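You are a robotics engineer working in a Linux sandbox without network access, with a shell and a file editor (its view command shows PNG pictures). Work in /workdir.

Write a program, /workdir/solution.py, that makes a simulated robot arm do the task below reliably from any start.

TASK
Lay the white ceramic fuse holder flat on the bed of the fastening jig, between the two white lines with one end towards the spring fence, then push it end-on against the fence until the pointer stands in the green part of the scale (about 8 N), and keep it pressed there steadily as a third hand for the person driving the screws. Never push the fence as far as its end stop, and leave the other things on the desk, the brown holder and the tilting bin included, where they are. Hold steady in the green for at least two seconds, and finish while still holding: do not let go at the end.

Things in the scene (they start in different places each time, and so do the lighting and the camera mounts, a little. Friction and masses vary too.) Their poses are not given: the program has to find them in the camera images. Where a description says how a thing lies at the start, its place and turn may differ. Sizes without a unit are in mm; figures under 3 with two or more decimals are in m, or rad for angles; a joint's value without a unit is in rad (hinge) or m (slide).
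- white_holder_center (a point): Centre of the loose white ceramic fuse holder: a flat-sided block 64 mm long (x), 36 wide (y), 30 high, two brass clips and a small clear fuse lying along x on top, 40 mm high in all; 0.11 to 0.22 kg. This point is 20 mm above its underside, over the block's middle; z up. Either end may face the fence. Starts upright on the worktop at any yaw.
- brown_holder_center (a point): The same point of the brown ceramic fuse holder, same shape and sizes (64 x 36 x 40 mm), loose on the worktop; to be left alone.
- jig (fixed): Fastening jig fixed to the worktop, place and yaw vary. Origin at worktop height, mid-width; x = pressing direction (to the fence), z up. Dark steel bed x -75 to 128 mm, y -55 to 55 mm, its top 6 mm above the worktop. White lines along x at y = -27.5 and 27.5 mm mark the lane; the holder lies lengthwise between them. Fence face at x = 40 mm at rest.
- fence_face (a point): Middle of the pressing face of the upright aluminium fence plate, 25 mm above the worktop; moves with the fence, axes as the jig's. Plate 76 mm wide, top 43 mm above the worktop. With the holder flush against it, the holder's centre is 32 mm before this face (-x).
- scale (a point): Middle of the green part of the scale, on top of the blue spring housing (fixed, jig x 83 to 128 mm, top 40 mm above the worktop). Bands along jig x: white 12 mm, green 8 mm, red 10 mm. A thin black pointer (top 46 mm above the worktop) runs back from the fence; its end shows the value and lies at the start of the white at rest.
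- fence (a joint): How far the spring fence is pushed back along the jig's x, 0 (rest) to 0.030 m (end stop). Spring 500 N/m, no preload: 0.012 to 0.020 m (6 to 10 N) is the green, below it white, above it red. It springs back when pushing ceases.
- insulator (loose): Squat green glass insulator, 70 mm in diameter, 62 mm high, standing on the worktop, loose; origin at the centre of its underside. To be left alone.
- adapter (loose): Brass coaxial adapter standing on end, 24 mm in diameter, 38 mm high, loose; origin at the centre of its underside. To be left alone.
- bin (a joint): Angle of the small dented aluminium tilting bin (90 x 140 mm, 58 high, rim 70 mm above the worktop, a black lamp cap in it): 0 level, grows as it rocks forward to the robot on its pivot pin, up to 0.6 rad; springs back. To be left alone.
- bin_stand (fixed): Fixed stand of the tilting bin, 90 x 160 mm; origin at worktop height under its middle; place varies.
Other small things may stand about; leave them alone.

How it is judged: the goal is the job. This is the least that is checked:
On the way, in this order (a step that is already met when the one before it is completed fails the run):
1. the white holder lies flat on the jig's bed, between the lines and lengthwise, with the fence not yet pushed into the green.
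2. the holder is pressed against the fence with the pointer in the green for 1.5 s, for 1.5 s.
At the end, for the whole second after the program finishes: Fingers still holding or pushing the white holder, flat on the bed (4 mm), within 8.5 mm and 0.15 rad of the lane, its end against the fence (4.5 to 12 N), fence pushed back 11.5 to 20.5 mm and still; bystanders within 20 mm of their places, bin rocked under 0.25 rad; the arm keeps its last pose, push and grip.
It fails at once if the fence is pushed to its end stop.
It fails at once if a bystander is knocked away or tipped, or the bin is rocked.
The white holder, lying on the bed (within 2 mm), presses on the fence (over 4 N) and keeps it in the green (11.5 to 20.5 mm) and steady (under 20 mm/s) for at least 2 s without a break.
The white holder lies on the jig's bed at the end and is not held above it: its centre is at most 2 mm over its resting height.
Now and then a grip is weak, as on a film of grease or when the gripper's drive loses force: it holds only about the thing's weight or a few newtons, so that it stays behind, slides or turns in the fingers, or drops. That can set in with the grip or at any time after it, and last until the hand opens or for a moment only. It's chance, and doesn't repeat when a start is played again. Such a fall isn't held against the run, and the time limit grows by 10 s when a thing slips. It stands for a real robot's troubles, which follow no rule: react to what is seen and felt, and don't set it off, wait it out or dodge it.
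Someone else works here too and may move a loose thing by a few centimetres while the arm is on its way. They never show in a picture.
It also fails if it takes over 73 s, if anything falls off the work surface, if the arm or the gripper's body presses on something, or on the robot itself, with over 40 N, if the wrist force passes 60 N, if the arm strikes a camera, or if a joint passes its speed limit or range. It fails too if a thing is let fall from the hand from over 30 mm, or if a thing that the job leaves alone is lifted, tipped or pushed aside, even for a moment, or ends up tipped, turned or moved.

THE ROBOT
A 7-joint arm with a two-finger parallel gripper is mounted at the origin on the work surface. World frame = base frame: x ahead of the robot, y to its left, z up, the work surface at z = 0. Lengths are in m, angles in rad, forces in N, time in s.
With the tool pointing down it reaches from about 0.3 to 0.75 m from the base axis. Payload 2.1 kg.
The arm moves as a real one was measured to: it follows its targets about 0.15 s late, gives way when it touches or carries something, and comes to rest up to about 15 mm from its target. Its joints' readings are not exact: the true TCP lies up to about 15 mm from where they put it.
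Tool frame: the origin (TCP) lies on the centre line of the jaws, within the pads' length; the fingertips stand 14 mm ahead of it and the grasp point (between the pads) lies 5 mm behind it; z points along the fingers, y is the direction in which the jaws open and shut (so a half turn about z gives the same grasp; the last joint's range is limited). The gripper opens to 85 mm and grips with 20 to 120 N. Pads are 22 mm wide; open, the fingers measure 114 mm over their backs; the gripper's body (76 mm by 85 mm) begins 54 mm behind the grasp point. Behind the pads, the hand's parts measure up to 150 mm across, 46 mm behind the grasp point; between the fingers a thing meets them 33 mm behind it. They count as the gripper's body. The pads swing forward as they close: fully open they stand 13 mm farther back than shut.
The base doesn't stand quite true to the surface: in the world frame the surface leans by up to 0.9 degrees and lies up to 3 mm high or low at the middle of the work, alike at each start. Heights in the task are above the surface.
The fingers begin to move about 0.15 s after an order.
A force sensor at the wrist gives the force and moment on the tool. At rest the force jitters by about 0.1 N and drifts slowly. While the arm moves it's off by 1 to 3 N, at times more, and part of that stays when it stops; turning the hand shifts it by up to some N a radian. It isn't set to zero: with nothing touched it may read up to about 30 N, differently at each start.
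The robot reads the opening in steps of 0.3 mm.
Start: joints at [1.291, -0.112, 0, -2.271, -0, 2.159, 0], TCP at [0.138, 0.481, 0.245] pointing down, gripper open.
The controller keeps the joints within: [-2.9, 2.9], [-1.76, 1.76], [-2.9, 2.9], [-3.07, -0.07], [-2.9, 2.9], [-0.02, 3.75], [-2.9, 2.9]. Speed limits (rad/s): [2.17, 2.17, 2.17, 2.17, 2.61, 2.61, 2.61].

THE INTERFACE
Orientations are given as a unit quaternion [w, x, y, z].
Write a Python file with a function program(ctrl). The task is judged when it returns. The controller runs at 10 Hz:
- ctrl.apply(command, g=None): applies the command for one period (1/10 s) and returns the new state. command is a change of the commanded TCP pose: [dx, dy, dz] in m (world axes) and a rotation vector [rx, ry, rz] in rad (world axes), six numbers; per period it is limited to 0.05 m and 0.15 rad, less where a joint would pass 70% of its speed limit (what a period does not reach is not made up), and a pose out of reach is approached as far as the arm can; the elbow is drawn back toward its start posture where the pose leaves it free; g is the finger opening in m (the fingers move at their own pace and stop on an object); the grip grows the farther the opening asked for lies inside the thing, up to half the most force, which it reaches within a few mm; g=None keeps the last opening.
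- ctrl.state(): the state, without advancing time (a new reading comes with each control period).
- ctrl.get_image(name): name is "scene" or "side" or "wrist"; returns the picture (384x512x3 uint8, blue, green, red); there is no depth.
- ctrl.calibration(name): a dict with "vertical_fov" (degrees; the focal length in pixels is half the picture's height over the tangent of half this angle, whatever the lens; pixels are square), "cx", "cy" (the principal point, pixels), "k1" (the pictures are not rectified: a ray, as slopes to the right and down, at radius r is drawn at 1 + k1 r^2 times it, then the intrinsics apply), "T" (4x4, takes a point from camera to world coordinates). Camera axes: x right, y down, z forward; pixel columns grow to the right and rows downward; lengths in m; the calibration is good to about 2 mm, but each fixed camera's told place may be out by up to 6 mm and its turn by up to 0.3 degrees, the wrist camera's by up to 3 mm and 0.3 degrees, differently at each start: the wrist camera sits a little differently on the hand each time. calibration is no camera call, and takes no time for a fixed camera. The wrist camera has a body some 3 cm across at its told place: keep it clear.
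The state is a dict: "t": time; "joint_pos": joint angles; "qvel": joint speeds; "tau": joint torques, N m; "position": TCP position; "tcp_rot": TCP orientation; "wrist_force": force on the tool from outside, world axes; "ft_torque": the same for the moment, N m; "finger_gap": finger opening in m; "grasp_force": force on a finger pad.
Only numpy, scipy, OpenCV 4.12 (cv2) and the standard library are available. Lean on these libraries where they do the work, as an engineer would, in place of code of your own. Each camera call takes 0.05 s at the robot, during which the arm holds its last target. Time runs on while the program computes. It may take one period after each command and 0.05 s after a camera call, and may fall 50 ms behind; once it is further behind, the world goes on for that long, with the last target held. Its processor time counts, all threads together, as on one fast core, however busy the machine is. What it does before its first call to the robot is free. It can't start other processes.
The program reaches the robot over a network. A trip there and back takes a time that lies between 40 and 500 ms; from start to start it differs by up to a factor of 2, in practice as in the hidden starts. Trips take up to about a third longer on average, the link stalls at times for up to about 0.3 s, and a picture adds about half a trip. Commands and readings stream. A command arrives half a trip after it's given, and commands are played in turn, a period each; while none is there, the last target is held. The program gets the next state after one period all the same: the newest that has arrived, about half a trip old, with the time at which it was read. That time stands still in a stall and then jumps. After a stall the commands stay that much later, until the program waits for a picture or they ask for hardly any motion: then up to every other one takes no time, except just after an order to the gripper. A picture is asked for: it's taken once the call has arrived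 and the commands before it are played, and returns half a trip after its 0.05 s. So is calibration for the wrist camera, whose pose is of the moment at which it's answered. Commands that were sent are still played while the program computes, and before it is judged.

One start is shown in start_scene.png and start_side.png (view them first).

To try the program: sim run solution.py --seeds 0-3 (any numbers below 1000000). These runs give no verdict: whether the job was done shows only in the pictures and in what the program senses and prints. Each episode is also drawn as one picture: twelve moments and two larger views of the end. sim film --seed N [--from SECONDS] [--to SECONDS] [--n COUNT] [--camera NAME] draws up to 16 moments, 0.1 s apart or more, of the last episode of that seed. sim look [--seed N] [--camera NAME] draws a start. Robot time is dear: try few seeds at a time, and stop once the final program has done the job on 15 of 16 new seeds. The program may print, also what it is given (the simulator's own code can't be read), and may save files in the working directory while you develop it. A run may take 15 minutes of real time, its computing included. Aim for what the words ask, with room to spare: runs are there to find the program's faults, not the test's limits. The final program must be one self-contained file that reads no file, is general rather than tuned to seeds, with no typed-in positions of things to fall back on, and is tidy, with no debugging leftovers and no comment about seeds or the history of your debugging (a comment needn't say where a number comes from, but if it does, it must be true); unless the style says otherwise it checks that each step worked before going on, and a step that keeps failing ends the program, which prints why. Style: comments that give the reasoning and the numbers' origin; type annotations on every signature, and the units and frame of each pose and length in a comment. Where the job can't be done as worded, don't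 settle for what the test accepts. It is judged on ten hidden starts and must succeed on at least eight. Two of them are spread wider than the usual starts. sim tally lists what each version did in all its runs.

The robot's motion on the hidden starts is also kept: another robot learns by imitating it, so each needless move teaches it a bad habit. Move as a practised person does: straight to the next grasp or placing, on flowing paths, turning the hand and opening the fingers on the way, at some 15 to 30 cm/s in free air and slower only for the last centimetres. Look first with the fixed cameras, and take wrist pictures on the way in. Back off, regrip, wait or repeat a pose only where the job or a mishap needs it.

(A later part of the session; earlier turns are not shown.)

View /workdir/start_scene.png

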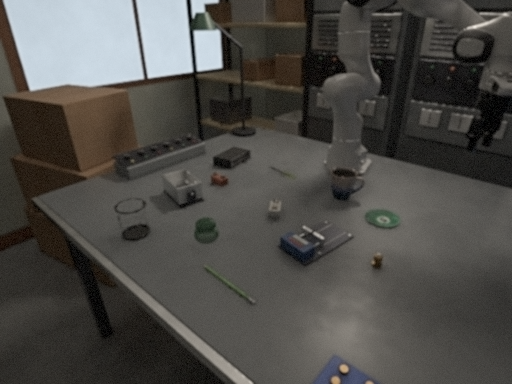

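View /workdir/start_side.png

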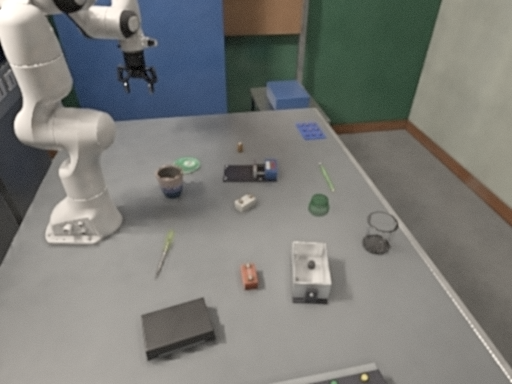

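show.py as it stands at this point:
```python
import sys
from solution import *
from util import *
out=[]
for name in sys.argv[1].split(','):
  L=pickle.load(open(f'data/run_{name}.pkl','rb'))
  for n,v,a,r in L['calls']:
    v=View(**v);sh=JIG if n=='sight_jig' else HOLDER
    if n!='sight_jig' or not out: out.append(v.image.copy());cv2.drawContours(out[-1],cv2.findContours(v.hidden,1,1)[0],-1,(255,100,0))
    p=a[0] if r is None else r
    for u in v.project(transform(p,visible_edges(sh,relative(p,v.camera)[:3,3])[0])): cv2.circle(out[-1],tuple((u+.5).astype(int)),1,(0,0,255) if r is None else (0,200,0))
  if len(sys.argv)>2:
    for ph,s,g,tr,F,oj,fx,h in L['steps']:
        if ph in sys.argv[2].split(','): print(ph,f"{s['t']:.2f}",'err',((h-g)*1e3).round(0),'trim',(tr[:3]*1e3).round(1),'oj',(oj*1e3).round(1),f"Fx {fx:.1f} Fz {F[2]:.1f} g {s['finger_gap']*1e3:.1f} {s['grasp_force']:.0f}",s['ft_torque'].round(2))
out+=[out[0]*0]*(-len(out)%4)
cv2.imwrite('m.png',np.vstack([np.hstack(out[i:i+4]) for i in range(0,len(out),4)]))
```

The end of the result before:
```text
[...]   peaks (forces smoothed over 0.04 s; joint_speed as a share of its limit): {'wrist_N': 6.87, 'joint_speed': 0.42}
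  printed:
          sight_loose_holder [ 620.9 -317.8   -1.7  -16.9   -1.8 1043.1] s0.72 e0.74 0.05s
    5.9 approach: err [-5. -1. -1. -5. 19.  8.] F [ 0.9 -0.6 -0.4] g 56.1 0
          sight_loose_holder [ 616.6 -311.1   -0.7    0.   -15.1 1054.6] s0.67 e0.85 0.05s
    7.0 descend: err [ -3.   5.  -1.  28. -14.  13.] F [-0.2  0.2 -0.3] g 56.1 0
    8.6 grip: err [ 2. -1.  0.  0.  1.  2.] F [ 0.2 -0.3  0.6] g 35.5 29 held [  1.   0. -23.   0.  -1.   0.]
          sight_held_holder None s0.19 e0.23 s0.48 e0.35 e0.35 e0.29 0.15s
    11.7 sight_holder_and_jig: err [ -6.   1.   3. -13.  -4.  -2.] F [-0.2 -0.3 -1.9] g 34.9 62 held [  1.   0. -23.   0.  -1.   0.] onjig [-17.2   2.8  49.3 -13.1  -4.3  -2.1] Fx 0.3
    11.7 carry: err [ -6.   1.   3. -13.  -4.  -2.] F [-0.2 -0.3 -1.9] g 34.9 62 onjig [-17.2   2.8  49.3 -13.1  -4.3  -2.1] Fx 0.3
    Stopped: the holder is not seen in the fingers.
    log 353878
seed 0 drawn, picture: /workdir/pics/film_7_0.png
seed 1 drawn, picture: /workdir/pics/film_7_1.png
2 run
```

```bash
cd /workdir; python3 show.py 354235,353878 grip,carry,lay,push | cut -c1-190
```

View /workdir/m.png

View /workdir/pics/film_7_0.png

```text
grip 7.39 err [ -2.   2.   2.   0.  25. -21.] trim [3.3 0.9 1.2] oj [ 102.9 -428.1   49.4   -0.6   13.7 -348.5] Fx 0.0 Fz 0.0 g 56.1 0 [ 0.33 -0.05  0.05]
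grip 7.50 err [ -2.   0.   5.   1.  27. -24.] trim [3.6 0.5 1.1] oj [ 103.1 -428.1   49.5   -0.4   13.4 -348.5] Fx -0.0 Fz 0.1 g 56.1 0 [ 0.33 -0.02  0.05]
grip 7.60 err [ -1.  -0.  10.   2.  28. -25.] trim [3.7 0.2 1.1] oj [ 103.6 -427.1   49.2    1.5   12.9 -347.5] Fx -0.0 Fz 0.1 g 56.1 0 [ 0.33 -0.04  0.06]
grip 7.68 err [  0.  -1.  17.   6.  29. -26.] trim [ 3.6 -0.1  1.1] oj [ 104.6 -425.7   48.8    4.9   11.1 -346.3] Fx 0.0 Fz 0.1 g 56.1 0 [ 0.34 -0.02  0.06]
grip 7.79 err [  2.  -1.  23.  10.  27. -26.] trim [ 3.3 -0.3  1.1] oj [ 105.8 -424.1   46.3    9.2    7.6 -343.5] Fx -0.0 Fz 0.5 g 56.1 0 [ 0.34 -0.03  0.06]
grip 7.89 err [  2.  -0.  26.  12.  24. -24.] trim [ 3.  -0.6  1.1] oj [ 105.7 -422.9   40.7   11.6    4.  -339.9] Fx -0.2 Fz 0.7 g 56.1 0 [ 0.34 -0.01  0.08]
grip 7.99 err [  2.   1.  25.  13.  20. -19.] trim [ 2.7 -0.8  1.1] oj [ 105.  -421.9   32.5   12.4    0.2 -335.6] Fx -0.2 Fz 0.7 g 56.1 0 [0.34 0.01 0.05]
grip 8.10 err [  2.   2.  19.  13.  16. -15.] trim [ 2.5 -1.1  1.1] oj [ 104.3 -420.9   22.4   12.2   -4.  -331.4] Fx 0.0 Fz 0.6 g 56.1 0 [0.36 0.01 0.05]
grip 8.20 err [  1.   3.  14.  12.  13. -13.] trim [ 2.3 -1.5  1.1] oj [ 104.1 -420.7   13.6   11.8   -7.5 -329.2] Fx 0.6 Fz 0.3 g 56.1 0 [0.4  0.01 0.06]
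grip 8.28 err [  1.   2.   9.  11.  10. -12.] trim [ 2.1 -1.8  1.1] oj [ 104.3 -421.1    7.8   10.9  -10.2 -327.8] Fx 0.0 Fz 0.1 g 56.1 0 [0.36 0.04 0.06]
grip 8.39 err [ 1.  1.  4. 10.  7. -9.] trim [ 1.9 -2.1  1.1] oj [ 104.6 -421.9    2.6    9.2  -13.3 -325. ] Fx 0.2 Fz 0.1 g 56.1 0 [0.39 0.03 0.06]
grip 8.47 err [ 1.  1.  2.  9.  5. -6.] trim [ 1.7 -2.2  1.1] oj [ 104.9 -422.4    0.4    8.2  -15.3 -321.9] Fx 0.2 Fz 0.2 g 56.1 0 [0.39 0.02 0.06]
grip 8.59 err [ 1.  0.  1.  7.  2. -1.] trim [ 1.5 -2.2  1.1] oj [ 105.3 -423.1   -0.5    6.9  -17.7 -317. ] Fx 0.2 Fz 0.2 g 56.1 0 [0.39 0.03 0.06]
grip 8.69 err [ 2. -0.  1.  6.  1.  4.] trim [ 1.2 -2.1  1.1] oj [ 105.7 -423.6   -0.6    5.7  -19.5 -312.5] Fx 0.1 Fz 0.2 g 56.1 0 [0.37 0.03 0.07]
grip 8.80 err [ 2. -1.  1.  5. -0.  8.] trim [ 1. -2.  1.] oj [ 105.9 -424.1   -0.7    4.5  -20.6 -307.8] Fx 0.0 Fz 0.0 g 52.5 0 [0.4  0.03 0.06]
grip 8.88 err [ 2. -1.  1.  4. -1. 12.] trim [ 0.8 -1.8  0.9] oj [ 106.  -424.3   -0.8    3.8  -21.  -304.4] Fx 0.1 Fz 0.0 g 40.4 0 [0.41 0.03 0.06]
grip 9.00 err [ 2. -2.  2.  4. -3. 16.] trim [ 0.5 -1.6  0.6] oj [ 106.6 -424.7    0.1    3.1  -23.1 -300.1] Fx 0.1 Fz -0.0 g 34.9 61 [0.39 0.02 0.04]
carry 9.10 err [ 1. -1. -3.  3. -2. 20.] trim [ 0.3 -1.4  0.5] oj [ 103.5 -423.7   -2.2    2.7  -19.2 -296.6] Fx 0.2 Fz -0.0 g 34.9 62 [0.69 0.29 0.04]
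carry 9.19 err [  1.  -1. -10.   3.  -2.  22.] trim [ 0.  -1.2  0.3] oj [ 103.5 -423.8   -2.2    2.5  -19.3 -294.2] Fx 0.9 Fz 4.6 g 34.9 62 [0.66 0.17 0.07]
carry 9.29 err [  2.  -1. -21.   3.  -2.  24.] trim [-0.2 -1.   0.3] oj [ 103.6 -423.8   -2.2    2.2  -19.6 -292.1] Fx 0.9 Fz 4.6 g 34.9 62 [ 0.52 -0.04  0.06]
carry 9.40 err [  2.  -2. -34.   1.  -3.  24.] trim [-0.4 -0.7  0.3] oj [ 103.9 -424.1   -1.5    0.3  -20.4 -292.1] Fx 0.4 Fz 1.3 g 34.9 62 [0.42 0.05 0.08]
carry 9.45 err [  2.  -2. -51.  -0.  -6.  23.] trim [-0.8 -0.3  0.3] oj [ 104.6 -424.6   -0.1   -1.1  -22.8 -292.7] Fx 0.3 Fz -1.8 g 34.9 62 [0.44 0.07 0.09]
carry 9.59 err [  6. -12. -53.  -3. -25.  16.] trim [-1.5  0.4  0.3] oj [ 110.7 -426.6   12.1   -3.2  -42.2 -295.7] Fx 0.3 Fz -1.8 g 34.9 62 [0.43 0.05 0.06]
carry 9.69 err [  7. -25. -49.  -2. -36.   6.] trim [-2.3  1.2  0.3] oj [ 114.5 -427.2   27.    -2.9  -52.7 -298.2] Fx -0.7 Fz -2.1 g 34.9 62 [0.45 0.08 0.09]
carry 9.78 err [  6. -41. -39.  -1. -38.  -8.] trim [-3.   1.9  0.3] oj [ 115.5 -426.1   43.9   -1.2  -54.3 -300.1] Fx -0.8 Fz -1.5 g 34.9 62 [0.37 0.12 0.1 ]
carry 9.89 err [  4. -56. -25.   3. -36. -24.] trim [-3.8  2.1  0.3] oj [ 113.6 -419.7   62.5    2.9  -51.1 -299.7] Fx -0.3 Fz -1.2 g 34.9 62 [0.27 0.11 0.06]
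carry 10.00 err [  1. -69. -13.   9. -30. -39.] trim [-4.5  2.1  0.3] oj [ 108.2 -405.4   74.8    8.1  -43.7 -294.4] Fx 0.0 Fz -0.9 g 34.9 62 [0.3  0.14 0.08]
carry 10.09 err [ -2. -78.  -7.  11. -24. -50.] trim [-5.3  2.1  0.3] oj [ 102.2 -387.3   80.1   10.9  -36.6 -285.3] Fx -0.1 Fz -0.6 g 34.9 62 [0.26 0.12 0.04]
carry 10.19 err [ -3. -79.  -6.  13. -16. -55.] trim [-6.   2.1  0.3] oj [  94.5 -361.7   81.7   12.2  -27.6 -270. ] Fx 0.3 Fz -0.4 g 34.9 62 [0.25 0.09 0.07]
carry 10.30 err [ -3. -73.  -7.  12.  -4. -54.] trim [-6.7  2.1  0.7] oj [  84.  -329.5   80.9   11.7  -14.2 -248.8] Fx -0.5 Fz -0.4 g 34.9 62 [0.36 0.01 0.07]
carry 10.40 err [ -4. -70.  -8.  10.   6. -53.] trim [-7.2  2.1  1.4] oj [  74.1 -300.2   80.4    9.8   -3.7 -228.2] Fx 0.6 Fz -0.7 g 34.9 62 [ 0.4  -0.03  0.08]
carry 10.50 err [ -6. -69.  -8.   8.  12. -53.] trim [-7.5  2.1  2.2] oj [  64.7 -272.9   80.8    7.6    3.4 -207.9] Fx -0.4 Fz -0.7 g 34.9 62 [ 0.33 -0.06  0.04]
carry 10.60 err [ -8. -69.  -7.   6.  15. -54.] trim [-7.5  2.1  2.9] oj [  55.6 -246.5   81.8    5.4    8.1 -188. ] Fx -0.5 Fz -1.0 g 34.9 62 [ 0.29 -0.09  0.03]
carry 10.70 err [-10. -69.  -6.   4.  17. -54.] trim [-7.5  2.1  3.7] oj [  46.6 -219.8   82.9    3.4   11.2 -167.9] Fx -0.9 Fz -0.3 g 34.9 62 [ 0.31 -0.09  0.02]
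carry 10.80 err [-11. -68.  -5.   2.  17. -54.] trim [-7.5  2.1  4.2] oj [  37.8 -192.6   84.3    1.6   12.4 -147.5] Fx -1.0 Fz -1.0 g 34.9 62 [ 0.31 -0.08  0.03]
carry 10.90 err [-12. -67.  -4.   0.  16. -53.] trim [-7.5  2.1  4.6] oj [  29.4 -165.4   85.7    0.2   12.  -127.1] Fx -1.3 Fz -1.0 g 34.9 61 [ 0.33 -0.09  0.03]
carry 10.99 err [-13. -69.  -2.  -1.  13. -55.] trim [-7.5  2.1  4.8] oj [  21.9 -140.5   87.    -0.7   10.4 -108.5] Fx -0.2 Fz -1.5 g 34.9 61 [ 0.32 -0.13  0.02]
carry 11.10 err [-13. -65.  -0.  -1.  10. -52.] trim [-7.5  2.1  4.9] oj [  13.1 -111.3   88.2   -1.1    7.9  -86.6] Fx -0.5 Fz -1.7 g 34.9 61 [ 0.33 -0.11  0.03]
carry 11.19 err [-15. -59.   4.  -2.   8. -48.] trim [-7.5  2.1  4.9] oj [  4.5 -87.2  88.7  -1.7   6.7 -68.1] Fx 0.1 Fz -1.8 g 34.9 61 [ 0.34 -0.14  0.02]
carry 11.30 err [-16. -45.  11.  -3.   5. -37.] trim [-7.5  2.1  4.9] oj [ -6.5 -60.   89.3  -2.6   4.4 -46.5] Fx 0.4 Fz -1.8 g 34.9 61 [ 0.39 -0.1   0.02]
carry 11.38 err [-17. -33.  21.  -3.   1. -29.] trim [-6.9  2.1  4.7] oj [-13.9 -41.   90.5  -2.9   0.5 -31.3] Fx 0.8 Fz -1.2 g 34.9 61 [ 0.48 -0.13  0.03]
carry 11.48 err [-18. -18.  30.  -5.  -2. -17.] trim [-6.2  2.1  4.6] oj [-21.3 -23.5  90.2  -5.1  -1.9 -16.6] Fx 0.4 Fz -1.2 g 34.9 61 [ 0.5  -0.12 -0.  ]
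carry 11.58 err [-18.  -5.  33.  -8.  -1.  -6.] trim [-5.4  2.1  4.6] oj [-26.3 -12.2  85.2  -8.3  -0.9  -6.5] Fx 0.7 Fz -1.2 g 34.9 61 [ 0.48 -0.09  0.04]
carry 11.70 err [-17.   2.  26.  -9.   1.   0.] trim [-4.7  1.7  4.6] oj [-28.7  -4.7  74.2  -9.2   1.1   0.5] Fx 0.8 Fz -0.8 g 34.9 61 [ 0.47 -0.13  0.  ]
carry 11.78 err [-16.   4.  19.  -9.   3.   3.] trim [-3.9  1.   4.6] oj [-28.7  -2.4  65.3  -8.5   3.5   2.5] Fx 0.4 Fz -0.8 g 34.9 61 [ 0.46 -0.11  0.01]
carry 11.89 err [-14.   4.  10.  -7.   5.   2.] trim [-3.2  0.5  4.6] oj [-26.8  -2.5  55.6  -7.5   5.5   1.7] Fx -0.3 Fz -1.4 g 34.9 61 [ 0.37 -0.16  0.01]
carry 11.99 err [-13.   2.   4.  -6.   6.  -1.] trim [-2.4  0.2  4.6] oj [-24.6  -3.   50.   -6.4   5.8  -1.2] Fx -0.4 Fz -2.0 g 34.9 61 [ 0.31 -0.15  0.  ]
lay 12.47 err [-10.   1.   4.  -6.  -0.  -3.] trim [-1.7 -0.   4.1] oj [-37.9  -9.5  46.2  -7.5   2.3   1.9] Fx 0.2 Fz 0.8 g 34.9 61 [ 0.37 -0.1   0.03]
lay 12.58 err [-13.   2.   6.  -7.   0.  -2.] trim [-0.9 -0.2  3.6] oj [-37.9  -9.5  46.2  -7.5   2.3   1.9] Fx 0.4 Fz 0.8 g 34.9 61 [ 0.39 -0.11 -0.  ]
lay 12.68 err [-17.   2.   9.  -7.   0.  -2.] trim [-0.2 -0.3  3.1] oj [-37.6  -9.7  46.2  -7.8   1.9   1.5] Fx 0.6 Fz 0.8 g 34.9 61 [ 0.4  -0.09  0.01]
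lay 12.78 err [-21.   2.  13.  -7.  -1.  -2.] trim [ 0.6 -0.3  2.5] oj [-35.8  -9.9  46.3  -7.7  -0.2  -0.1] Fx 0.7 Fz 0.7 g 34.9 61 [ 0.39 -0.08  0.01]
lay 12.88 err [-23.   2.  18.  -7.  -3.  -4.] trim [ 1.1 -0.3  2.2] oj [-32.4  -9.5  45.1  -6.9  -2.5  -2.6] Fx 0.7 Fz 0.7 g 34.9 61 [ 0.38 -0.07  0.02]
lay 12.98 err [-22.   1.  20.  -5.  -5.  -7.] trim [ 1.1 -0.3  2.1] oj [-27.1  -8.4  41.8  -5.6  -4.2  -6.1] Fx 0.6 Fz 1.2 g 34.9 61 [ 0.37 -0.07  0.01]
lay 13.06 err [-20.   1.  22.  -4.  -5.  -9.] trim [ 1.1 -0.3  2.1] oj [-22.9  -7.2  38.   -4.5  -4.7  -8.8] Fx 0.4 Fz 1.4 g 34.9 61 [ 0.37 -0.08  0.03]
lay 13.18 err [-14.   0.  18.  -3.  -4. -13.] trim [ 1.1 -0.2  2.1] oj [-16.2  -5.2  29.5  -3.   -4.  -13. ] Fx 0.2 Fz 1.4 g 34.9 62 [ 0.36 -0.13  0.02]
lay 13.26 err [-10.  -0.  16.  -2.  -3. -15.] trim [ 1.1 -0.2  2.1] oj [-13.1  -4.1  23.9  -2.6  -2.8 -14.9] Fx 0.2 Fz 1.1 g 34.9 62 [ 0.33 -0.11  0.  ]
lay 13.38 err [ -7.  -0.  10.  -2.  -1. -16.] trim [ 1.1 -0.1  2.1] oj [-10.1  -2.9  16.4  -2.6  -0.9 -16.4] Fx 0.2 Fz 0.5 g 34.9 62 [ 0.35 -0.13  0.03]
lay 13.48 err [ -6.  -0.   7.  -3.   0. -17.] trim [ 1.4 -0.1  2.1] oj [ -9.1  -2.2  11.3  -3.    0.3 -16.6] Fx 0.3 Fz 0.4 g 34.9 62 [ 0.35 -0.12 -0.  ]
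lay 13.58 err [ -5.   0.   6.  -3.   1. -16.] trim [ 2.1 -0.1  2.1] oj [ -8.9  -2.    8.4  -3.5   0.7 -16.2] Fx 0.3 Fz 0.4 g 34.9 62 [ 0.35 -0.1   0.02]
lay 13.68 err [ -5.   0.   7.  -4.   0. -16.] trim [ 2.8 -0.2  2.1] oj [ -8.9  -1.9   6.9  -4.    0.4 -15.8] Fx 0.2 Fz 0.6 g 34.9 62 [ 0.36 -0.11  0.03]
lay 13.78 err [ -5.   0.   7.  -4.  -0. -14.] trim [ 3.6 -0.2  2.1] oj [ -8.8  -2.    5.6  -4.4  -0.3 -14.4] Fx 0.2 Fz 0.8 g 34.9 62 [ 0.37 -0.1   0.04]
lay 13.87 err [ -5.  -0.   8.  -4.  -1. -13.] trim [ 4.3 -0.2  2.1] oj [ -8.6  -2.1   4.4  -4.7  -0.9 -12.5] Fx 0.2 Fz 1.0 g 34.9 62 [ 0.37 -0.08  0.02]
lay 13.97 err [-4. -0.  9. -4. -3. -9.] trim [ 4.9 -0.1  2.1] oj [-7.5 -1.8  4.  -4.3 -2.8 -9.4] Fx 0.5 Fz 1.1 g 34.9 62 [0.4  0.07 0.01]
lay 14.07 err [-3. -0.  9. -4. -4. -7.] trim [ 5.4 -0.1  1.9] oj [-6.6 -1.6  3.9 -4.1 -4.4 -6.6] Fx 1.6 Fz 4.6 g 34.9 62 [0.38 0.19 0.02]
push 14.18 err [-3. -0.  9. -4. -6. -3.] trim [ 5.7 -0.   2.2] oj [-5.6 -1.3  3.8 -4.  -5.9 -3.3] Fx 1.7 Fz 6.3 g 34.9 62 [0.4  0.19 0.04]
push 14.28 err [-3. -0.  9. -4. -7. -1.] trim [5.9 0.1 2.5] oj [-4.8 -1.2  3.7 -4.1 -6.9 -0.5] Fx 1.8 Fz 6.9 g 34.9 62 [0.43 0.25 0.02]
push 14.38 err [-3.  0.  9. -4. -8.  2.] trim [6.  0.1 2.9] oj [-4.  -1.   3.7 -4.2 -7.8  2. ] Fx 1.7 Fz 7.7 g 34.9 62 [0.43 0.24 0.01]
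push 14.47 err [-3.  1.  9. -4. -9.  4.] trim [6.  0.2 3.3] oj [-3.  -0.8  3.7 -4.1 -8.8  4. ] Fx 1.7 Fz 7.7 g 34.9 62 [0.46 0.23 0.04]
push 14.56 err [-4.  1.  9. -3. -9.  5.] trim [6.  0.2 3.8] oj [-1.9 -0.6  3.7 -3.2 -9.5  4.8] Fx 1.6 Fz 7.7 g 34.9 62 [0.45 0.23 0.03]
push 14.68 err [ -4.   1.   9.  -1. -10.   5.] trim [6.  0.3 4.1] oj [  0.1  -0.3   3.6  -1.3 -10.4   5.2] Fx 1.6 Fz 7.3 g 34.9 62 [0.45 0.2  0.03]
push 14.76 err [ -4.   2.   9.   0. -11.   5.] trim [6.  0.3 4.4] oj [  1.8  -0.    3.6   0.4 -11.2   5.1] Fx 1.5 Fz 6.5 g 34.9 62 [0.47 0.19 0.05]
push 14.88 err [ -3.   2.   9.   3. -13.   4.] trim [6.  0.3 4.7] oj [  4.8   0.4   3.5   3.  -12.7   4.5] Fx 1.6 Fz 6.3 g 34.9 62 [0.45 0.18 0.03]
push 14.98 err [ -3.   2.   9.   5. -14.   4.] trim [5.8 0.3 5. ] oj [  7.2   0.7   3.4   5.2 -13.9   3.8] Fx 1.6 Fz 6.3 g 34.9 62 [0.48 0.43 0.04]
push 15.07 err [ -3.   2.   9.   7. -14.   4.] trim [5.7 0.3 5.3] oj [  8.7   1.    3.4   7.  -14.5   3.5] Fx 2.5 Fz 6.3 g 34.9 62 [0.53 0.65 0.05]
push 15.18 err [ -4.   3.   9.   9. -15.   3.] trim [5.7 0.3 5.6] oj [ 10.1   1.2   3.4   8.8 -15.    3.1] Fx 3.3 Fz 6.9 g 34.9 62 [0.57 0.85 0.05]
push 15.28 err [ -4.   3.   9.  10. -15.   3.] trim [5.7 0.3 5.9] oj [ 11.5   1.5   3.3  10.3 -15.5   2.7] Fx 4.0 Fz 6.9 g 34.9 62 [0.62 1.03 0.08]
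push 15.38 err [ -5.   3.   9.  10. -14.   3.] trim [5.7 0.3 6.3] oj [ 12.7   1.5   3.4  10.3 -13.7   2.4] Fx 4.4 Fz 6.9 g 34.9 62 [0.64 1.09 0.08]
push 15.47 err [ -6.   4.   9.   9. -11.   2.] trim [5.7 0.3 6.6] oj [ 13.8   1.5   3.4   9.5 -11.3   2.2] Fx 4.9 Fz 6.4 g 34.9 62 [0.7  1.18 0.08]
push 15.58 err [-6.  4.  9.  7. -7.  2.] trim [5.7 0.3 6.9] oj [15.1  1.4  3.5  7.5 -7.   2. ] Fx 5.4 Fz 6.3 g 34.9 62 [0.76 1.28 0.1 ]
push 15.68 err [-6.  4.  9.  6. -3.  2.] trim [5.7 0.2 7.1] oj [16.1  1.3  3.6  5.5 -3.3  1.8] Fx 5.7 Fz 6.3 g 34.9 62 [0.83 1.36 0.07]
push 15.78 err [-6.  4. 10.  3.  1.  2.] trim [5.7 0.1 7.4] oj [17.   1.3  3.8  3.4  0.7  1.7] Fx 6.0 Fz 6.2 g 34.9 62 [0.86 1.49 0.08]
push 15.87 err [-5.  4. 10.  1.  4.  2.] trim [ 5.7 -0.1  7.7] oj [17.7  1.2  3.8  1.5  4.   1.5] Fx 6.8 Fz 6.2 g 34.9 62 [0.9  1.61 0.07]
push 15.97 err [-5.  3. 10. -0.  7.  1.] trim [ 5.9 -0.4  8. ] oj [18.2  1.2  3.9 -0.3  7.   1.4] Fx 7.4 Fz 6.4 g 34.9 62 [0.93 1.65 0.09]
push 16.07 err [-4.  3. 10. -1.  9.  1.] trim [ 6.3 -0.7  8.3] oj [18.4  1.2  4.  -1.4  8.6  1.3] Fx 7.6 Fz 6.4 g 34.9 62 [0.96 1.67 0.09]
push 16.18 err [-4.  3. 10. -2. 10.  1.] trim [ 6.8 -1.1  8.5] oj [18.5  1.2  4.  -2.2  9.6  1.1] Fx 7.9 Fz 6.3 g 34.9 62 [1.   1.68 0.09]
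push 16.27 err [-4.  3. 10. -2. 10.  1.] trim [ 7.4 -1.6  8.8] oj [18.5  1.2  4.  -2.4  9.5  1. ] Fx 8.0 Fz 6.3 g 34.9 62 [0.99 1.69 0.08]
push 16.38 err [-4.  3. 10. -3.  9.  1.] trim [ 8.  -2.1  9.1] oj [18.6  1.1  4.1 -2.6  9.4  1. ] Fx 8.0 Fz 6.3 g 34.9 62 [1.06 1.65 0.1 ]
push 16.40 err [-4.  3. 10. -3.  9.  1.] trim [ 8.6 -2.5  9.3] oj [18.6  1.1  4.1 -2.6  9.3  1. ] Fx 8.1 Fz 5.5 g 34.9 62 [1.09 1.62 0.06]
push 16.57 err [-4.  3. 10. -3.  9.  1.] trim [ 9.2 -3.   9.5] oj [19.   1.1  4.1 -2.6  9.   1.2] Fx 8.1 Fz 5.5 g 34.9 62 [1.17 1.65 0.1 ]
push 16.68 err [-4.  3. 10. -2.  9.  1.] trim [ 9.8 -3.4  9.6] oj [19.3  1.1  4.1 -2.4  8.8  1.3] Fx 8.1 Fz 4.9 g 34.9 62 [1.22 1.69 0.09]
push 16.78 err [-3.  3. 10. -2.  9.  1.] trim [10.3 -3.8  9.8] oj [19.6  1.1  4.1 -2.2  8.6  1.4] Fx 8.2 Fz 4.9 g 34.9 62 [1.27 1.69 0.11]
push 16.88 err [-3.  3. 10. -2.  8.  1.] trim [10.8 -4.2  9.9] oj [20.   1.1  4.1 -2.   8.3  1.5] Fx 8.3 Fz 4.5 g 34.9 62 [1.34 1.72 0.1 ]
push 16.98 err [-3.  2. 10. -2.  8.  2.] trim [11.2 -4.6 10. ] oj [20.3  1.1  4.1 -1.7  8.1  1.6] Fx 8.5 Fz 4.4 g 34.9 62 [1.36 1.74 0.1 ]
push 17.07 err [-2.  2. 10. -2.  8.  2.] trim [11.5 -4.9 10. ] oj [20.6  1.1  4.1 -1.5  7.9  1.6] Fx 8.6 Fz 4.3 g 34.9 62 [1.43 1.75 0.11]
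push 17.18 err [-2.  2. 10. -1.  8.  2.] trim [11.9 -5.2 10.1] oj [20.9  1.1  4.1 -1.4  7.7  1.6] Fx 8.7 Fz 4.2 g 34.9 62 [1.48 1.76 0.13]
push 17.27 err [-2.  2. 10. -1.  8.  2.] trim [12.2 -5.5 10.2] oj [21.1  1.1  4.1 -1.3  7.5  1.7] Fx 8.8 Fz 4.2 g 34.9 62 [1.49 1.77 0.11]
push 17.38 err [-2.  2. 10. -1.  7.  2.] trim [12.5 -5.8 10.2] oj [21.4  1.1  4.1 -1.1  7.4  1.7] Fx 8.8 Fz 3.9 g 34.9 62 [1.54 1.78 0.11]
push 17.47 err [-2.  2. 10. -1.  7.  2.] trim [12.7 -6.1 10.3] oj [21.6  1.1  4.1 -1.1  7.2  1.7] Fx 8.8 Fz 3.8 g 34.9 62 [1.58 1.77 0.12]
push 17.57 err [-1.  2. 10. -1.  7.  2.] trim [12.9 -6.4 10.3] oj [21.8  1.   4.1 -1.1  7.   1.6] Fx 8.8 Fz 3.8 g 34.9 62 [1.62 1.79 0.15]
push 17.68 err [-1.  2. 10. -1.  7.  2.] trim [13.1 -6.6 10.3] oj [21.9  1.   4.1 -1.1  6.9  1.6] Fx 9.1 Fz 3.5 g 34.9 62 [1.68 1.78 0.14]
push 17.76 err [-1.  2. 10. -1.  7.  2.] trim [13.3 -6.9 10.3] oj [22.1  1.   4.1 -1.1  6.7  1.5] Fx 9.2 Fz 3.5 g 34.9 62 [1.69 1.77 0.15]
push 17.87 err [-1.  2. 10. -1.  7.  1.] trim [13.5 -7.1 10.3] oj [22.2  1.   4.1 -1.2  6.5  1.5] Fx 9.2 Fz 3.5 g 34.9 62 [1.69 1.77 0.15]
grip 7.18 err [ -1.   4.   1.  23. -13.  15.] trim [ 2.8 -0.2  1. ] oj [ -55.4 -406.7   49.9    7.8  -16.8  710. ] Fx 0.0 Fz -0.1 g 56.1 0 [-0.28  0.08 -0.22]
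grip 7.28 err [ -0.   2.   5.  19. -11.  13.] trim [ 3.1 -0.8  1. ] oj [ -55.3 -407.    50.1    7.4  -16.7  710.6] Fx 0.1 Fz 0.1 g 56.1 0 [-0.31  0.09 -0.22]
grip 7.38 err [ 1.  2.  9. 16. -8. 14.] trim [ 3.2 -1.4  1. ] oj [ -55.  -406.4   49.5    8.   -16.6  714.4] Fx 0.2 Fz 0.2 g 56.1 0 [-0.28  0.07 -0.23]
grip 7.48 err [ 2.  1. 15. 14. -6. 17.] trim [ 3.3 -2.   1. ] oj [ -54.5 -405.7   48.4    9.   -17.8  719.1] Fx 0.0 Fz 0.3 g 56.1 0 [-0.28  0.08 -0.21]
grip 7.58 err [ 2.  0. 20. 12. -5. 18.] trim [ 3.3 -2.4  1. ] oj [ -54.6 -405.3   45.3   10.3  -19.2  722.1] Fx 0.1 Fz 0.6 g 56.1 0 [-0.3   0.09 -0.22]
grip 7.68 err [ 2. -0. 23. 12. -5. 17.] trim [ 3.3 -2.6  1. ] oj [ -55.  -404.9   39.2   11.8  -20.2  722.8] Fx -0.0 Fz 0.7 g 56.1 0 [-0.31  0.07 -0.22]
grip 7.78 err [ 1.  0. 21. 13. -6. 17.] trim [ 3.3 -2.8  1. ] oj [ -55.7 -404.1   30.5   13.2  -20.7  722.5] Fx 0.3 Fz 0.8 g 56.1 0 [-0.28  0.09 -0.22]
grip 7.88 err [ 0.  1. 17. 13. -5. 16.] trim [ 3.3 -2.9  1. ] oj [ -56.2 -403.5   21.6   13.2  -20.2  721.6] Fx 0.2 Fz 0.8 g 56.1 0 [-0.28  0.1  -0.23]
grip 7.98 err [ 0.  1. 11. 11. -3. 14.] trim [ 3.3 -3.   1. ] oj [ -56.3 -403.6   12.3   11.2  -18.6  719.4] Fx 0.0 Fz 0.4 g 56.1 0 [-0.29  0.09 -0.22]
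grip 8.08 err [ 1.  0.  7.  8. -2. 11.] trim [ 3.2 -3.   1. ] oj [ -56.2 -404.1    6.     8.4  -16.9  716.9] Fx -0.1 Fz 0.0 g 56.1 0 [-0.28  0.08 -0.22]
grip 8.18 err [ 1. -0.  3.  6. -1.  9.] trim [ 3.1 -3.   1. ] oj [ -55.9 -404.6    2.1    5.7  -15.7  714.5] Fx -0.0 Fz 0.0 g 56.1 0 [-0.27  0.07 -0.22]
grip 8.28 err [ 1. -0.  1.  3.  0.  7.] trim [ 2.8 -3.   1. ] oj [ -55.6 -405.2    0.3    3.4  -15.   712.2] Fx 0.0 Fz -0.0 g 56.1 0 [-0.28  0.09 -0.23]
grip 8.38 err [ 2. -1.  1.  1.  1.  5.] trim [ 2.6 -2.9  1. ] oj [ -55.3 -405.6   -0.1    1.5  -14.6  710.2] Fx -0.1 Fz -0.0 g 56.1 0 [-0.27  0.09 -0.23]
grip 8.47 err [ 2. -1.  1.  0.  1.  3.] trim [ 2.3 -2.7  1. ] oj [ -55.2 -406.    -0.2    0.3  -14.2  708.7] Fx -0.1 Fz -0.0 g 51.2 0 [-0.29  0.1  -0.22]
grip 8.58 err [ 2. -1.  0.  0.  1.  2.] trim [ 2.  -2.6  1. ] oj [ -55.3 -406.1   -0.6    0.4  -13.7  707.3] Fx -0.1 Fz 0.6 g 35.5 29 [ 1.01  1.46 -0.22]
carry 8.68 err [ 2. -1. -3. -1.  1.  1.] trim [ 1.6 -2.4  0.9] oj [ -55.  -406.4   -0.    -1.4  -15.2  706.2] Fx -0.2 Fz -0.1 g 34.9 62 [-0.29  0.05 -0.21]
carry 8.78 err [  2.  -1. -10.  -2.   1.   0.] trim [ 1.3 -2.2  0.8] oj [ -55.1 -406.3   -0.5   -1.5  -15.2  705.6] Fx 0.7 Fz 3.3 g 34.9 63 [-0.08  0.38 -0.22]
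carry 8.88 err [  2.  -1. -21.  -2.   2.  -0.] trim [ 0.9 -2.   0.8] oj [ -55.  -406.4   -0.4   -1.8  -15.   705.3] Fx -0.2 Fz -1.0 g 34.9 62 [-0.25  0.05 -0.23]
carry 8.98 err [  3.  -2. -34.  -3.   3.  -1.] trim [ 0.5 -1.8  0.8] oj [ -55.  -406.9    0.7   -3.   -13.8  705.1] Fx 0.2 Fz -1.0 g 34.9 62 [-0.24  0.15 -0.21]
carry 9.08 err [  5.  -3. -46. -11.   4.  -1.] trim [-0.2 -1.3  0.8] oj [ -53.4 -409.2    6.7  -11.3  -12.8  705.1] Fx -0.1 Fz -2.8 g 34.9 62 [-0.24  0.19 -0.23]
carry 9.18 err [ 11. -11. -48. -28.   4.   9.] trim [-0.9 -0.5  0.8] oj [ -49.7 -413.4   19.4  -28.4  -12.6  705.2] Fx -0.1 Fz -2.8 g 34.9 62 [-0.28  0.09 -0.22]
carry 9.28 err [ 16. -23. -42. -38.   2.  28.] trim [-1.7  0.2  0.8] oj [ -47.2 -415.6   36.8  -38.1  -13.6  705. ] Fx -0.5 Fz -2.4 g 34.9 62 [-0.28  0.13 -0.23]
carry 9.38 err [ 20. -38. -32. -38.  -1.  53.] trim [-2.4  1.   0.8] oj [ -46.3 -413.9   53.9  -38.4  -16.2  701. ] Fx -0.5 Fz -1.8 g 34.9 62 [-0.39  0.14 -0.23]
carry 9.48 err [ 23. -50. -19. -33.  -8.  79.] trim [-3.2  1.   0.8] oj [ -45.2 -404.6   70.1  -32.9  -22.6  688.2] Fx 0.1 Fz -1.3 g 34.9 62 [-0.39  0.14 -0.24]
carry 9.58 err [ 27. -63. -11. -25. -15. 107.] trim [-3.9  1.   0.8] oj [ -43.5 -389.1   78.7  -24.8  -28.1  667.5] Fx 0.3 Fz -1.0 g 34.9 62 [-0.44  0.15 -0.21]
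carry 9.68 err [ 28. -68.  -7. -10. -17. 126.] trim [-4.3  1.   0.8] oj [ -41.3 -366.4   82.3  -10.3  -29.1  638.1] Fx 0.1 Fz -0.9 g 34.9 62 [-0.46  0.1  -0.21]
carry 9.79 err [ 26. -64.  -7.  13. -13. 133.] trim [-4.3  1.   0.8] oj [ -39.2 -334.    82.8   13.4  -24.2  596.1] Fx 0.2 Fz 0.0 g 34.9 62 [-0.39  0.08 -0.23]
carry 9.88 err [ 24. -63.  -7.  30.  -6. 141.] trim [-4.3  1.   1.3] oj [ -37.6 -304.3   82.4   30.4  -16.   556.1] Fx 0.2 Fz -0.9 g 34.9 62 [-0.26  0.08 -0.24]
carry 9.97 err [ 23. -63.  -7.  37.   1. 147.] trim [-4.3  1.   2.1] oj [ -35.7 -276.4   82.3   37.1   -7.9  513.8] Fx -0.2 Fz -1.4 g 34.9 62 [-0.27  0.04 -0.24]
carry 10.08 err [ 21. -61.  -7.  38.   8. 144.] trim [-4.3  1.   2.8] oj [ -33.8 -245.4   82.5   37.9    0.2  462.2] Fx -0.4 Fz -1.9 g 34.9 62 [-0.26  0.04 -0.26]
carry 10.19 err [ 19. -58.  -7.  35.  13. 140.] trim [-4.3  1.   3.6] oj [ -31.7 -215.    83.    35.     6.4  409.9] Fx -0.1 Fz -1.9 g 34.9 62 [-0.28  0.05 -0.26]
carry 10.28 err [ 19. -60.  -6.  31.  16. 145.] trim [-4.3  1.   4.3] oj [ -29.6 -189.1   83.7   31.3   10.7  365.7] Fx -1.1 Fz -1.3 g 34.9 62 [-0.26  0.07 -0.26]
carry 10.38 err [ 18. -60.  -5.  27.  18. 145.] trim [-4.3  1.   5. ] oj [ -27.1 -160.6   84.8   26.6   14.1  317.5] Fx -0.3 Fz -1.3 g 34.9 62 [-0.24  0.05 -0.25]
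carry 10.48 err [ 17. -59.  -4.  21.  19. 145.] trim [-4.3  1.   5.5] oj [ -24.5 -132.2   86.    21.4   16.4  269.3] Fx -0.7 Fz -1.5 g 34.9 62 [-0.19  0.06 -0.25]
carry 10.58 err [ 16. -57.  -1.  16.  20. 141.] trim [-4.3  1.   5.9] oj [ -22.2 -104.    87.1   16.1   17.8  221.1] Fx -0.3 Fz -1.6 g 34.9 62 [-0.18  0.05 -0.27]
carry 10.68 err [ 13. -49.   4.  11.  19. 127.] trim [-4.3  1.   6.1] oj [-19.8 -75.9  88.1  10.5  18.4 172.8] Fx 0.1 Fz -1.6 g 34.9 62 [-0.15  0.12 -0.27]
carry 10.78 err [  9. -36.  12.   5.  19. 106.] trim [-4.3  1.   6.1] oj [-17.7 -48.9  88.7   4.7  18.  126.5] Fx -0.0 Fz -2.0 g 34.9 62 [-0.03  0.1  -0.27]
carry 10.88 err [  5. -24.  19.  -1.  17.  83.] trim [-4.2  1.   6.1] oj [-16.4 -27.4  87.7  -0.6  16.9  88.8] Fx 0.4 Fz -1.2 g 34.9 62 [ 0.02  0.15 -0.27]
carry 10.98 err [ -1. -10.  24.  -6.  15.  52.] trim [-3.7  0.7  6.1] oj [-16.3  -8.9  83.2  -5.9  14.7  52. ] Fx -0.2 Fz -0.9 g 34.9 62 [ 0.07  0.1  -0.26]
carry 11.08 err [ -6.  -1.  25. -10.  12.  27.] trim [-2.9  0.3  6.1] oj [-18.    0.9  77.4  -9.8  11.6  26.8] Fx 0.6 Fz -0.7 g 34.9 62 [ 0.06  0.2  -0.28]
carry 11.18 err [ -9.   2.  23. -12.   8.  11.] trim [-2.2 -0.   6.1] oj [-19.4   5.   70.1 -12.    7.9  10.9] Fx 0.7 Fz -0.9 g 34.9 62 [-0.    0.2  -0.27]
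carry 11.27 err [ -9.   3.  17. -12.   5.   4.] trim [-1.4 -0.4  6.1] oj [-19.8   5.4  63.3 -12.2   5.1   4.1] Fx 0.7 Fz -1.1 g 34.9 62 [-0.09  0.19 -0.28]
carry 11.38 err [ -8.   3.   9. -12.   2.   1.] trim [-0.7 -0.9  6.1] oj [-18.9   5.1  54.7 -11.8   2.    1.4] Fx 0.3 Fz -1.8 g 34.9 62 [-0.06  0.15 -0.27]
carry 11.48 err [ -8.   2.   4. -12.  -0.   0.] trim [ 0.1 -1.2  6.1] oj [-18.3   4.4  50.1 -12.   -0.3   0.3] Fx 0.3 Fz -1.8 g 34.9 62 [-0.08  0.16 -0.26]
```

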